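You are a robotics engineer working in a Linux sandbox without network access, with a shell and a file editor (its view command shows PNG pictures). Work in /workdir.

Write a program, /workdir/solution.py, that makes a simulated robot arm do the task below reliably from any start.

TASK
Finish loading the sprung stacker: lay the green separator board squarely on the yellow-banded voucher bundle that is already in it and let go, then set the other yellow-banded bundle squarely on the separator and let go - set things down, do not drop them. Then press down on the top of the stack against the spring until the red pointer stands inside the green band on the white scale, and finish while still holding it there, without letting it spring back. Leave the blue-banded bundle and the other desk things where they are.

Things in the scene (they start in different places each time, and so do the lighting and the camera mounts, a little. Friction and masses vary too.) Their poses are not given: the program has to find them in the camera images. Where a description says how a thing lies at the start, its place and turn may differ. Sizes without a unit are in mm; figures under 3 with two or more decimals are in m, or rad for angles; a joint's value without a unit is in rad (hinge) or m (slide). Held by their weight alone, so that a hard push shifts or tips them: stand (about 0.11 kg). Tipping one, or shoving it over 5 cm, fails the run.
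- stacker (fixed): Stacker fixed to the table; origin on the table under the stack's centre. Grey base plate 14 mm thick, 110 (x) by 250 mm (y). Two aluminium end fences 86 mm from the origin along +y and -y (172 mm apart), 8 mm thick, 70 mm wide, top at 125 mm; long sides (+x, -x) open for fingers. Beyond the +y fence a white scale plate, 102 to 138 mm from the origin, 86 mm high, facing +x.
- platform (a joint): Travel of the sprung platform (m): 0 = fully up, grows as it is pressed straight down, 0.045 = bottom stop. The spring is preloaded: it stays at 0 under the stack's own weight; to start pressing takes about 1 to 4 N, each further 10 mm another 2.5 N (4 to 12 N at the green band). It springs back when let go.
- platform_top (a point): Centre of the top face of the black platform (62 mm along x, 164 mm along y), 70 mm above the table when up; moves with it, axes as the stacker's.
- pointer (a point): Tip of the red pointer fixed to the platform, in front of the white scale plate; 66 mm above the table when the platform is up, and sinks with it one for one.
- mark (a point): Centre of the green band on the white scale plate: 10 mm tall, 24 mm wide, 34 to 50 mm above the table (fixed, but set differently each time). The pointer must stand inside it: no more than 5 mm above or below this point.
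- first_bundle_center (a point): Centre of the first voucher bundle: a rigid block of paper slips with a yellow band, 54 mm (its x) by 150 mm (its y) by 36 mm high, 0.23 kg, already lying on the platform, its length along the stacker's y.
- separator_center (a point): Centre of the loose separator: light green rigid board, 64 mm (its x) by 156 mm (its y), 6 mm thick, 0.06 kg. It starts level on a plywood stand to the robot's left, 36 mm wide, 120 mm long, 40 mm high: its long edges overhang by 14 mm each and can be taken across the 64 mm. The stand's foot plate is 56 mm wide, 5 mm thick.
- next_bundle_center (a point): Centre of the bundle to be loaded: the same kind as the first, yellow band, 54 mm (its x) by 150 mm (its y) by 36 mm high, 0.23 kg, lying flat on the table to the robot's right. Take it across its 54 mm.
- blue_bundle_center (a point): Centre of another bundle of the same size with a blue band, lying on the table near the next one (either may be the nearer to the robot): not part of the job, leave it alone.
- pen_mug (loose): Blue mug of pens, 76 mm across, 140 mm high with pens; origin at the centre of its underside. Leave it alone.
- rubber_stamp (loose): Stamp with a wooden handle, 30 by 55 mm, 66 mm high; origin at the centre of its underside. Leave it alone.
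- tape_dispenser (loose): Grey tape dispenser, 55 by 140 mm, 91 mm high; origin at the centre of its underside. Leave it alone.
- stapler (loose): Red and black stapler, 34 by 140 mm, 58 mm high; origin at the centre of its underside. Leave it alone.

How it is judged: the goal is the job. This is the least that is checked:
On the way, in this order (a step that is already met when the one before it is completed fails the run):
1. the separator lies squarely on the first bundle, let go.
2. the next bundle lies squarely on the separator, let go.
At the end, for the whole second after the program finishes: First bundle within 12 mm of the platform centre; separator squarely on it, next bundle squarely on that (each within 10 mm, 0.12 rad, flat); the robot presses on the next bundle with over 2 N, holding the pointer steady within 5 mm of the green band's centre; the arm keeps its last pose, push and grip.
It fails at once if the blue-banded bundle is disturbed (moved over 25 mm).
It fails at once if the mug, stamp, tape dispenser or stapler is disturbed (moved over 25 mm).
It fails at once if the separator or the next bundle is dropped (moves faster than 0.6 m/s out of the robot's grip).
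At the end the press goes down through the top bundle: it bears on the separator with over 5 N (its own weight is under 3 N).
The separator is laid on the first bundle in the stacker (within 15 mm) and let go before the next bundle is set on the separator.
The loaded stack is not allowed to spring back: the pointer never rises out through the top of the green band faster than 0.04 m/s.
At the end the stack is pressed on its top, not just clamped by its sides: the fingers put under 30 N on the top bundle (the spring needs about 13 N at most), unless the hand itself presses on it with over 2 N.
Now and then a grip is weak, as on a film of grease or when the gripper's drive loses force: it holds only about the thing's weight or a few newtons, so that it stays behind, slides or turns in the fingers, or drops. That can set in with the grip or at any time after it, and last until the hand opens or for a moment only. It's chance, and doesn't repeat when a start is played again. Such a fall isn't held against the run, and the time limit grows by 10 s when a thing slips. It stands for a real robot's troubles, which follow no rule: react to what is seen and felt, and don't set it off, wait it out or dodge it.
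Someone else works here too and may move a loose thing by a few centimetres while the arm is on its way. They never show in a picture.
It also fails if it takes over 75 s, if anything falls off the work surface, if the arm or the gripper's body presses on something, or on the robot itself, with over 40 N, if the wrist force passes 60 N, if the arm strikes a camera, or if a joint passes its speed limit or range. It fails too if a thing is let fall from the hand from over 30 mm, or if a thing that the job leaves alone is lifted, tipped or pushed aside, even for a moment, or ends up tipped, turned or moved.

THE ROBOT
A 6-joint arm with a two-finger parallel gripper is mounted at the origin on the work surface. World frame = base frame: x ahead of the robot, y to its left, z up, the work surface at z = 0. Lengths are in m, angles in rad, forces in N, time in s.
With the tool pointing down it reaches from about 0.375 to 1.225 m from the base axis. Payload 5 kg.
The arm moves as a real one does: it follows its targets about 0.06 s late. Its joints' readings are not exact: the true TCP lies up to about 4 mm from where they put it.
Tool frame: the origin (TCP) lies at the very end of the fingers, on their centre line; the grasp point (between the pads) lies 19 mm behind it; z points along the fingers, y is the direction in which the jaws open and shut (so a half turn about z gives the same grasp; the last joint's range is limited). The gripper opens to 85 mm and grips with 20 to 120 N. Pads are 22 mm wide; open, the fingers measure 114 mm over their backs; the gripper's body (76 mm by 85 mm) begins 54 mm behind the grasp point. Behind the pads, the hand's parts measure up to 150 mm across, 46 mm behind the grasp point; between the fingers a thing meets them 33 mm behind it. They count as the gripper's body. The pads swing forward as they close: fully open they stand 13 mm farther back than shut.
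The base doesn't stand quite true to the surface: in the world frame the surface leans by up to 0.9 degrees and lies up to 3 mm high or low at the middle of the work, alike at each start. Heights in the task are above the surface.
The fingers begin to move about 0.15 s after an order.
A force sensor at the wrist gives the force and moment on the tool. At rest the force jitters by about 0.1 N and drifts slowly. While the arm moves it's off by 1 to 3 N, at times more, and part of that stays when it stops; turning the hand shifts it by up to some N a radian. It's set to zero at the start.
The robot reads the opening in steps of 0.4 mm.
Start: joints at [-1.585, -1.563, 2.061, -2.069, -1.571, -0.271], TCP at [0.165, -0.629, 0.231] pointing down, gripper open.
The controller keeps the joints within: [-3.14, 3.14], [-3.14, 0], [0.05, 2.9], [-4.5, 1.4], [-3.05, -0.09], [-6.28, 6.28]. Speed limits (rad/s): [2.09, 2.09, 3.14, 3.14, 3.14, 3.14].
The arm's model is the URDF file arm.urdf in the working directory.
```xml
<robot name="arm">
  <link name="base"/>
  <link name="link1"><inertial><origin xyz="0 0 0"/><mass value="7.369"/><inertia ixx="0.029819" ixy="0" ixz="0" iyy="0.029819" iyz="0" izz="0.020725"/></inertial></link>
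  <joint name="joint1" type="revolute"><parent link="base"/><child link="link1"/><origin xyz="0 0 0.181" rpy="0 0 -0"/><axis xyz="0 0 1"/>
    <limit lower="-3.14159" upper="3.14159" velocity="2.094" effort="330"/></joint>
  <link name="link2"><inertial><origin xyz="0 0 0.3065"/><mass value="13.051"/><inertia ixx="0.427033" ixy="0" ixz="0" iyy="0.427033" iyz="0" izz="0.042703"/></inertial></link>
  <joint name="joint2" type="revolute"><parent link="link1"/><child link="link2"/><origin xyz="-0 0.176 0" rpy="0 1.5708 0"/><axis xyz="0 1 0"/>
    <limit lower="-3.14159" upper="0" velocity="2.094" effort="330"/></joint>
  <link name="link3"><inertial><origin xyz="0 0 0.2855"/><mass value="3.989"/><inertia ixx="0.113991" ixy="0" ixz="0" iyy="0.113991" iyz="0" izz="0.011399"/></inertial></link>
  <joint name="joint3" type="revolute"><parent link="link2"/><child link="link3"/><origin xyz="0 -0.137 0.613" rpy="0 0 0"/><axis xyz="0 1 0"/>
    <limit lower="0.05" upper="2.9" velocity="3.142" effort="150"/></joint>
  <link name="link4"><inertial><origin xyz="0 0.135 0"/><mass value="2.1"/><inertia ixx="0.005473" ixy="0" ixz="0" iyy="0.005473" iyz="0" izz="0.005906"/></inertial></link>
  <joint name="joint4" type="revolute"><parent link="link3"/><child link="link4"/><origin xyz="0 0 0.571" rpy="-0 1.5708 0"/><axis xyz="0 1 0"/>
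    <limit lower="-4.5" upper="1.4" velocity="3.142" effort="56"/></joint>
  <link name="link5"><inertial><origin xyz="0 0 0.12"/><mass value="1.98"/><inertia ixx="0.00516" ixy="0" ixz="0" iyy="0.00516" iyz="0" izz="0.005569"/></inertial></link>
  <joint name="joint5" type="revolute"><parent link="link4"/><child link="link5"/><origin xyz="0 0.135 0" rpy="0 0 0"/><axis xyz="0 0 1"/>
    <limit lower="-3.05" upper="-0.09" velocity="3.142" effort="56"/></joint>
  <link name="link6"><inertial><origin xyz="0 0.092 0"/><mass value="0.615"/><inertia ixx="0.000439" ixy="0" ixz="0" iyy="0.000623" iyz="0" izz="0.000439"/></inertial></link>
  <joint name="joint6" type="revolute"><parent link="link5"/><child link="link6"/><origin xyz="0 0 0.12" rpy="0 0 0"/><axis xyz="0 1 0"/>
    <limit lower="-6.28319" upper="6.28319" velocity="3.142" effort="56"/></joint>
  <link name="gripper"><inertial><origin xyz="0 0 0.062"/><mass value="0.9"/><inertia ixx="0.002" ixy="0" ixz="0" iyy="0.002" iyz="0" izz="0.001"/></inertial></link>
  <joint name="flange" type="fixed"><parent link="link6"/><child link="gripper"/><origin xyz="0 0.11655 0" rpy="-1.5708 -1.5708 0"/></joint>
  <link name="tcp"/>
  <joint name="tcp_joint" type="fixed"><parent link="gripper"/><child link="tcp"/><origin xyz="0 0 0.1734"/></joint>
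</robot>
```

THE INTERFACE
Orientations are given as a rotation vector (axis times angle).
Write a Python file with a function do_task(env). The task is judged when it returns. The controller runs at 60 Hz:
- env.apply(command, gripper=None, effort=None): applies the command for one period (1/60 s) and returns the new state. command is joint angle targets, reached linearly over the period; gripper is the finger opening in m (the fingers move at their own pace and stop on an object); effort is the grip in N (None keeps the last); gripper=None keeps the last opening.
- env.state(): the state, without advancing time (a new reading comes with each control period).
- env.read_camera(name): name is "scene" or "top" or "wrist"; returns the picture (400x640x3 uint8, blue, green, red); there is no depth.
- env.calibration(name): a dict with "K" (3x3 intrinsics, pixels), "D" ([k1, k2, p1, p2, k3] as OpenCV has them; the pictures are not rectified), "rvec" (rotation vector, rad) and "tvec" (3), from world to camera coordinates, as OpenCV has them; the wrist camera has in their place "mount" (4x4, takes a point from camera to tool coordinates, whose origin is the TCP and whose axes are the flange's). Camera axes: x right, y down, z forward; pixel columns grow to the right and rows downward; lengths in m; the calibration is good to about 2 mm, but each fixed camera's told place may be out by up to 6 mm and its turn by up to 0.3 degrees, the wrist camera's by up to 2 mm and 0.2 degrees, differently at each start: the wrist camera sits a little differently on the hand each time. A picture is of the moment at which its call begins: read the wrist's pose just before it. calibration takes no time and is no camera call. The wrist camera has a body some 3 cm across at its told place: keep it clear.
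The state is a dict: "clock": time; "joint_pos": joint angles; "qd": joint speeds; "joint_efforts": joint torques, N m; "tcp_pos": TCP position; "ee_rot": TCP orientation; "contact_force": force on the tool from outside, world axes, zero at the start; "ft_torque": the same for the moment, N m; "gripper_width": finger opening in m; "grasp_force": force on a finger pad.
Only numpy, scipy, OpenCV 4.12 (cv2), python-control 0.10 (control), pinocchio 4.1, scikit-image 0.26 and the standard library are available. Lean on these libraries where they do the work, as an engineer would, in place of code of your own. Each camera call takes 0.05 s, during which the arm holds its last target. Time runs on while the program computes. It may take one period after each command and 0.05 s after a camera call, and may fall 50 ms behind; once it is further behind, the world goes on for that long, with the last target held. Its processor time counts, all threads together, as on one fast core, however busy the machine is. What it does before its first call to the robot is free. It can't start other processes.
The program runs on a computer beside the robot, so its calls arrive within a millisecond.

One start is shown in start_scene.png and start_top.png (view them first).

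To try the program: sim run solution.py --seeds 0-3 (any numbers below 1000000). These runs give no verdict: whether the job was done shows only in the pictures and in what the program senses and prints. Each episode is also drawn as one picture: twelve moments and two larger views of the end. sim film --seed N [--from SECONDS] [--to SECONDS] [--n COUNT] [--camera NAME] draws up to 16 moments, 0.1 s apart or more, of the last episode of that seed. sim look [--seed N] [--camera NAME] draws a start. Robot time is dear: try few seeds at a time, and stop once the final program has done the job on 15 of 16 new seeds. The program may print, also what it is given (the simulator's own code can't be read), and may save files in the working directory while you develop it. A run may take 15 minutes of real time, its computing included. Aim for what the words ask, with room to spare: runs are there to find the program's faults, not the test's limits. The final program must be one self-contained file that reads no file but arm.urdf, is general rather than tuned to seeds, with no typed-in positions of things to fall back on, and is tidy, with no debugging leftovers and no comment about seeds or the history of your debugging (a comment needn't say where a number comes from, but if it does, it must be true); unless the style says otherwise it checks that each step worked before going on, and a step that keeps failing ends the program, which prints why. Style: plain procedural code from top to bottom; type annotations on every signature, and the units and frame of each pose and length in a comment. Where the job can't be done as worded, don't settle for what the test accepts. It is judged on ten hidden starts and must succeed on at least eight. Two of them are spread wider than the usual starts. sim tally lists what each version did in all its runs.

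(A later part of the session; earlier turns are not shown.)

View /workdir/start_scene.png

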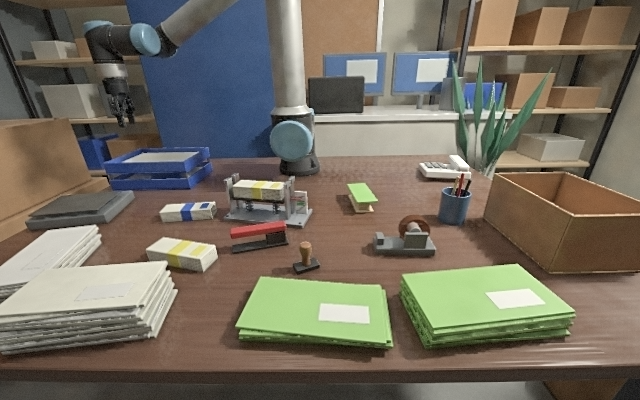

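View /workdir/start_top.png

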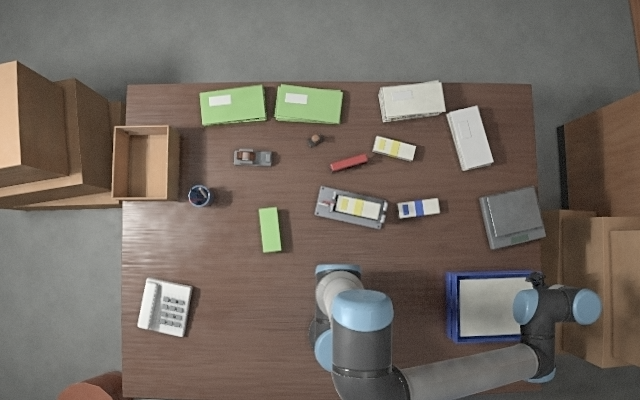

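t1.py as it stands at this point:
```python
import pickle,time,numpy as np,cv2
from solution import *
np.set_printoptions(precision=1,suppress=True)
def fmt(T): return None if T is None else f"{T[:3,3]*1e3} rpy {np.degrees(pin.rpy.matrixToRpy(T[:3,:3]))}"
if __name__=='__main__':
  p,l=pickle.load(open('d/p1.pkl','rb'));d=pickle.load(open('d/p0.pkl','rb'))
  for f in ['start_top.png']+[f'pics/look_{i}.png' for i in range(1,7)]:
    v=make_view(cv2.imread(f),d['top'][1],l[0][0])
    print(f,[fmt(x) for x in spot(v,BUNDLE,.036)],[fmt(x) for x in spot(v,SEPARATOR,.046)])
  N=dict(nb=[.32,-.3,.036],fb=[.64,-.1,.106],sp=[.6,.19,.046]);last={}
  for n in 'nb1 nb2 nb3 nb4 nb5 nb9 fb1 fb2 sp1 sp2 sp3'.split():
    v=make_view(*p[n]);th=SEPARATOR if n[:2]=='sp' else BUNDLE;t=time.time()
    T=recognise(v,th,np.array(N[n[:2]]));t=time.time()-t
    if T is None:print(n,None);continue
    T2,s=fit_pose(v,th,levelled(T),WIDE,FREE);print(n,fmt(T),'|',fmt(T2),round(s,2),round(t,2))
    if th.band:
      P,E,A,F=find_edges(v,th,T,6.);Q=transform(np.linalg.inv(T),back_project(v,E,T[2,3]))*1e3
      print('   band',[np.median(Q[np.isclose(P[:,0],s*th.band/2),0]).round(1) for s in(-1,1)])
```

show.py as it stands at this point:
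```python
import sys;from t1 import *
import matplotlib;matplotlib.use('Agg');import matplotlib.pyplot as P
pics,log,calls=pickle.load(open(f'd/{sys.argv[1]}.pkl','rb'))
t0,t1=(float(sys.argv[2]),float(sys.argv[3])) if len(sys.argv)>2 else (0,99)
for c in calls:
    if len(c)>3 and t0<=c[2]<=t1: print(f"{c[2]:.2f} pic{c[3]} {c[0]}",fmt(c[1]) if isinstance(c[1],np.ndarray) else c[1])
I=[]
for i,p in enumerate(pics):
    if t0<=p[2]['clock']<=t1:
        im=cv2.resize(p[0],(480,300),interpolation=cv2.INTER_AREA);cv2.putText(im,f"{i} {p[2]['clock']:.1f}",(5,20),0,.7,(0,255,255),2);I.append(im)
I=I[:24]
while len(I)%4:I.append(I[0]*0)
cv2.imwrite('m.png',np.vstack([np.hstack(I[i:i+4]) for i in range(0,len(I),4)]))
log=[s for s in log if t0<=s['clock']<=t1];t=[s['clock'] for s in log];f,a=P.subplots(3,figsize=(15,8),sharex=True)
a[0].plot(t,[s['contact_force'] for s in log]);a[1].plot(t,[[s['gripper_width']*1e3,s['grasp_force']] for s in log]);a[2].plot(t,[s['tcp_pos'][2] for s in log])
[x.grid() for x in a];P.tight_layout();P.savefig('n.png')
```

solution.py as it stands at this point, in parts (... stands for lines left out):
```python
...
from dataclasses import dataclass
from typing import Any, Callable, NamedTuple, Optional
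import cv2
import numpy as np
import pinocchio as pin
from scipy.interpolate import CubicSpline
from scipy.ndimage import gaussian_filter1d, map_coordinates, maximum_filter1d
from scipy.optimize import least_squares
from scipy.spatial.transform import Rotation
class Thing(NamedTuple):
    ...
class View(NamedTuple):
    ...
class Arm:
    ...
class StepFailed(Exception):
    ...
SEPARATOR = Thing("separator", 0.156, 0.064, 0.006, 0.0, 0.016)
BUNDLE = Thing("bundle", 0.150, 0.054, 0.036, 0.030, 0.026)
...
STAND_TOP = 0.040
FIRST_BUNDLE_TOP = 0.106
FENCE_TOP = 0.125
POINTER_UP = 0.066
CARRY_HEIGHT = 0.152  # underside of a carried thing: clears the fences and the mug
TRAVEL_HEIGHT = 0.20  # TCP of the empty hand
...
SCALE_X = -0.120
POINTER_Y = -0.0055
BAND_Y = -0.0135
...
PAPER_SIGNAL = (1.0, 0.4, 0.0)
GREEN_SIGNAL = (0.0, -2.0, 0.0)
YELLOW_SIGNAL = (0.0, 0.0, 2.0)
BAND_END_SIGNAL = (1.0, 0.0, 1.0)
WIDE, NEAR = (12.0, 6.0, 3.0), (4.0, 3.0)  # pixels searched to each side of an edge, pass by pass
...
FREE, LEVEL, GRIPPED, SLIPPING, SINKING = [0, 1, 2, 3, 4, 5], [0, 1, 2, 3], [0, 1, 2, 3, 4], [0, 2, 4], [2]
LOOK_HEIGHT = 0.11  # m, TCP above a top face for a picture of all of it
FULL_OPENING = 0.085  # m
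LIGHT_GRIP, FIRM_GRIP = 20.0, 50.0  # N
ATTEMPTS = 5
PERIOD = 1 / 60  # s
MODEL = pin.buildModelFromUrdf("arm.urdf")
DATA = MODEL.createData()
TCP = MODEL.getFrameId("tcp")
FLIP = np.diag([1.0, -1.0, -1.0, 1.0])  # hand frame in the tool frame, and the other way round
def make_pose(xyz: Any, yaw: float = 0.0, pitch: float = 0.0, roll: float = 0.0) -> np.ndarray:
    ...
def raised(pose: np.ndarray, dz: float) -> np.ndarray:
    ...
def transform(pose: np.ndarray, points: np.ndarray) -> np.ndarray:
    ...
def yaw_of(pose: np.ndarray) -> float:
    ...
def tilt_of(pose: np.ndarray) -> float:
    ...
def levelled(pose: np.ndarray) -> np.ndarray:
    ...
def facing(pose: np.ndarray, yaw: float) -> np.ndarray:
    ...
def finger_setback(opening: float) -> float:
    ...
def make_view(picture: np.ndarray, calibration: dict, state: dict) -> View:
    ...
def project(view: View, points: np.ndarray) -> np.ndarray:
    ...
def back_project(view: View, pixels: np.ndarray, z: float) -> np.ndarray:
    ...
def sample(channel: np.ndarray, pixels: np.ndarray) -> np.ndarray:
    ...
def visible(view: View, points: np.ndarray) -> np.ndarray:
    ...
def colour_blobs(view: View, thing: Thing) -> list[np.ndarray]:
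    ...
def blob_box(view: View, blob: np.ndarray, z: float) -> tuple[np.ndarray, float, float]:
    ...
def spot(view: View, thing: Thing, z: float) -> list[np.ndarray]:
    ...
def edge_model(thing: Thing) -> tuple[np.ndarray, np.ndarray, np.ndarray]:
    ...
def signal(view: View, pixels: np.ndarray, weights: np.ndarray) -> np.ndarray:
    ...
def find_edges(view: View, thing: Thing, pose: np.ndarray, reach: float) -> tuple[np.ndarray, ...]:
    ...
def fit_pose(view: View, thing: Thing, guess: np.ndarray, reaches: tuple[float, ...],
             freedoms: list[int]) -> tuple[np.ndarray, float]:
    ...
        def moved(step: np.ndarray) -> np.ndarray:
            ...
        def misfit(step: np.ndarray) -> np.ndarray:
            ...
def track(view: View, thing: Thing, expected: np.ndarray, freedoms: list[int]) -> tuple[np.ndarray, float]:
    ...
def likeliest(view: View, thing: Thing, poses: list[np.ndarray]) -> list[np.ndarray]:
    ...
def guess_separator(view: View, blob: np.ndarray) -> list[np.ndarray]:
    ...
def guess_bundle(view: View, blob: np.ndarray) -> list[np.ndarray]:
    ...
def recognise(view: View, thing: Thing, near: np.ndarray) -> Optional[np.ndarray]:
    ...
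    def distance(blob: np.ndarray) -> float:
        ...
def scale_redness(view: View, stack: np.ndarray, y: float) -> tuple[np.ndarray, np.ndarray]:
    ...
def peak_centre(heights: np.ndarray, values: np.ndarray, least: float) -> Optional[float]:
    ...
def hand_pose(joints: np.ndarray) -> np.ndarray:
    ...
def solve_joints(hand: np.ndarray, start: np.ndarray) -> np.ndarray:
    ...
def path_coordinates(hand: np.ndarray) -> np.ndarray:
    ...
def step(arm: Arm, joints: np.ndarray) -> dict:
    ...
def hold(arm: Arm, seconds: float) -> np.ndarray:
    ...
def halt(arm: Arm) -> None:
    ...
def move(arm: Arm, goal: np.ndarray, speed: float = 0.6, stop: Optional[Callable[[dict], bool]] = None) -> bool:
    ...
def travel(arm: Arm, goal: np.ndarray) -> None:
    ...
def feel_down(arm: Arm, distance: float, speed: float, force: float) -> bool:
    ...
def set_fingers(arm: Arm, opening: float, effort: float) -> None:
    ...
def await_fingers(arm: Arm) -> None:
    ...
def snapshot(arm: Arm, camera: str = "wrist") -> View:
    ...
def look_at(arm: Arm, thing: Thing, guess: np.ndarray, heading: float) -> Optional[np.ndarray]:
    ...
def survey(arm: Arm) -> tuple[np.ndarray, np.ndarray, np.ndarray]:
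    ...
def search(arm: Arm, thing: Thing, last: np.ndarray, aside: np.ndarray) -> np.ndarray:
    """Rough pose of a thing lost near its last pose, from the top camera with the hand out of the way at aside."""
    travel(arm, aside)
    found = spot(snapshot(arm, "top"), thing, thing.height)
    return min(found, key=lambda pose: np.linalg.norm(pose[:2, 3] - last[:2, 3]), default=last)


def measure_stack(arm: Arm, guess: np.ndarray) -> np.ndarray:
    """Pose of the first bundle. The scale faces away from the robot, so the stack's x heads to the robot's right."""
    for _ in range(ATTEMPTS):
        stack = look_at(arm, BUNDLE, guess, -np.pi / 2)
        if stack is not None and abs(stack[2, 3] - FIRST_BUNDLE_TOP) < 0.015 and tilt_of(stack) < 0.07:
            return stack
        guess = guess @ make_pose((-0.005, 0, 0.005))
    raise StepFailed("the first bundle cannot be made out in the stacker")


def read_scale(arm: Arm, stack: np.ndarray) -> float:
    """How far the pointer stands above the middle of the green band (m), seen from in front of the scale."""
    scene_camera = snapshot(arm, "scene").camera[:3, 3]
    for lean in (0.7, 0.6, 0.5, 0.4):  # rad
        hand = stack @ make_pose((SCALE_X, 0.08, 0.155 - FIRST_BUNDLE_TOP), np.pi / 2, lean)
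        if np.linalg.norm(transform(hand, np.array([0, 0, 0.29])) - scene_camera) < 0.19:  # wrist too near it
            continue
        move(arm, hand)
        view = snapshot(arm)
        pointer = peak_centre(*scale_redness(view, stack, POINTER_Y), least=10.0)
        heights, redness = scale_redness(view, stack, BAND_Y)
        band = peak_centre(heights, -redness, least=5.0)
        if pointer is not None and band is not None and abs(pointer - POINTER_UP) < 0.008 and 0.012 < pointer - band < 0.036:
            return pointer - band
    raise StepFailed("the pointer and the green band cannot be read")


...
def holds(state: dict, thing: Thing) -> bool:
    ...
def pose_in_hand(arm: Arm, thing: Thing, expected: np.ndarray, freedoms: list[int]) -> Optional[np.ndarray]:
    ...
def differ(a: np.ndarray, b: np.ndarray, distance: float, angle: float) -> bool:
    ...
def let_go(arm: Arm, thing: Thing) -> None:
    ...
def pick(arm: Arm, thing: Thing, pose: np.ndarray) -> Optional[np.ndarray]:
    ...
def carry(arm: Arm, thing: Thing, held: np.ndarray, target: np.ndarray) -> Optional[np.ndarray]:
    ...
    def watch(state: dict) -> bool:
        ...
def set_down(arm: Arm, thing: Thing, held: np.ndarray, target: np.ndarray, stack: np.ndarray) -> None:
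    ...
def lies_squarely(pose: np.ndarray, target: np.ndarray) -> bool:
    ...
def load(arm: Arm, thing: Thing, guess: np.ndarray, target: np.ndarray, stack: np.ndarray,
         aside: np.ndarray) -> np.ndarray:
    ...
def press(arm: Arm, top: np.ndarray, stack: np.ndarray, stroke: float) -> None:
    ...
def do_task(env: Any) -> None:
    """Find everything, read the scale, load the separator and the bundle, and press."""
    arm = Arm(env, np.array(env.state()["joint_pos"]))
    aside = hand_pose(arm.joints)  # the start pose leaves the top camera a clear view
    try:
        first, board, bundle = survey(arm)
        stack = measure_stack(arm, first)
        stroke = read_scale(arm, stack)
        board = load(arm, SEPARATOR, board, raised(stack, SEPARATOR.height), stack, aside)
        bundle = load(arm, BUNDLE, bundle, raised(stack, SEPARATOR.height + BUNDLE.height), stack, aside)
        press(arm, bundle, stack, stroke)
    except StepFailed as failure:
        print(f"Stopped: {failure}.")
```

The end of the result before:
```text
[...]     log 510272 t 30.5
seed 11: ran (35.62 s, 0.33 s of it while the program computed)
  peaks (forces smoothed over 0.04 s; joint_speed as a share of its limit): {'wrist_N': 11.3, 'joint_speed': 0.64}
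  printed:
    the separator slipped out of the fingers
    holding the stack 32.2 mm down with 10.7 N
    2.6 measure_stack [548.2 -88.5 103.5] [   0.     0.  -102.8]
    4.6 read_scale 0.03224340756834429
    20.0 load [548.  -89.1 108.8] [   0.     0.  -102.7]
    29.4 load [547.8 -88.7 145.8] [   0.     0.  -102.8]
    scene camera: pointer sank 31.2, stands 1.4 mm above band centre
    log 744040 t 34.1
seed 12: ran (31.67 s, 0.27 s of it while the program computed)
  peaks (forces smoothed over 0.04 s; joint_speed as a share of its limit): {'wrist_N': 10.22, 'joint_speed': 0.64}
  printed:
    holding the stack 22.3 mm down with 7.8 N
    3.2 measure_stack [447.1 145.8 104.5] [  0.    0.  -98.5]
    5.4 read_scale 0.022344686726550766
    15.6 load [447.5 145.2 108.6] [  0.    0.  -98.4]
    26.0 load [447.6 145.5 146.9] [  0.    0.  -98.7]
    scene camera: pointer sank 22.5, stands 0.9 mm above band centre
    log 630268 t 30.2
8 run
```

```bash
cd /workdir; cat > t6.py <<'E'
from t1 import *
import matplotlib;matplotlib.use('Agg');import matplotlib.pyplot as P
ks='220801 622982 744040 713490 935771 630268'.split();f,a=P.subplots(2,6,figsize=(20,13))
for j,k in enumerate(ks):
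  pics,log,calls=pickle.load(open(f'd/{k}.pkl','rb'))
  S=[c[1] for c in calls if c[0]=='measure_stack' and len(c)>3][0];c=[c for c in calls if c[0]=='read_scale' and len(c)>3][0];p=pics[c[3]];v=make_view(*p[:3])
  X,Z=np.meshgrid(np.arange(-145,-95,.25),np.arange(5,100,.25))
  u=project(v,transform(S,np.dstack([X,X*0-14,Z-106])/1e3)).astype('float32');ax=a[0,j];ax.imshow(cv2.remap(p[0],u[...,0],u[...,1],cv2.INTER_CUBIC)[...,::-1],extent=(-145,-95,5,100),origin='lower');ax.set_yticks(range(10,100,5))
  h,r=scale_redness(v,S,BAND_Y);b=peak_centre(h,-r,5)*1e3;pt=peak_centre(*scale_redness(v,S,POINTER_Y),10)*1e3;ax.set_title(f'{k} ptr {pt:.1f} band {b:.1f}');ax.axhline(b,c='y',lw=.5)
  p=pics[1];v=make_view(*p[:3]);Y,X=np.meshgrid(np.arange(-50,50,.25),np.arange(-105,105,.25))
  u=project(v,transform(S,np.dstack([X,Y,X*0+19])/1e3)).astype('float32');ax=a[1,j];ax.imshow(cv2.remap(p[0],u[...,0],u[...,1],cv2.INTER_CUBIC)[...,::-1],extent=(-50,50,-105,105),origin='lower')
  for s in(-1,1): ax.add_patch(P.Rectangle((-35,s*90-4),70,8,fill=False,ec='r',lw=.7))
P.tight_layout();P.savefig('o.png')
E
python3 t6.py; python3 show.py 744040 7 21
```

View /workdir/o.png

View /workdir/m.png

View /workdir/n.png

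```text
8.56 pic6 pose_in_hand [-0.1  0.4 21.5] rpy [ 0.  0. -0.]
9.06 pic7 pose_in_hand [-0.1  0.4 21.8] rpy [ 0.   0.2 -0. ]
9.06 pic7 pick [-0.1  0.4 21.8] rpy [ 0.   0.2 -0. ]
9.59 pic7 carry [534.1 199.3  94.2] rpy [ 0.   0.2 10.6]
11.03 pic9 look_at [533.1 198.   45.3] rpy [ 0.  -0.  11.5]
13.30 pic11 pose_in_hand [-0.   0.4 21.7] rpy [ 0.   0.1 -0. ]
13.80 pic12 pose_in_hand [-0.1  0.4 21.9] rpy [ 0.   0.1 -0. ]
13.80 pic12 pick [-0.1  0.4 21.9] rpy [ 0.   0.1 -0. ]
15.68 pic12 carry None
15.88 pic13 pose_in_hand [-0.2  0.4 21.7] rpy [ 0.   0.2 -0. ]
18.32 pic13 feel_down True
18.52 pic14 pose_in_hand [-0.1  0.4 24.1] rpy [ 0.   0.3 -0. ]
19.33 pic14 set_down None
20.03 pic15 look_at [548.  -89.1 108.8] rpy [   0.     0.  -102.7]
20.03 pic15 load [548.  -89.1 108.8] rpy [   0.     0.  -102.7]
```

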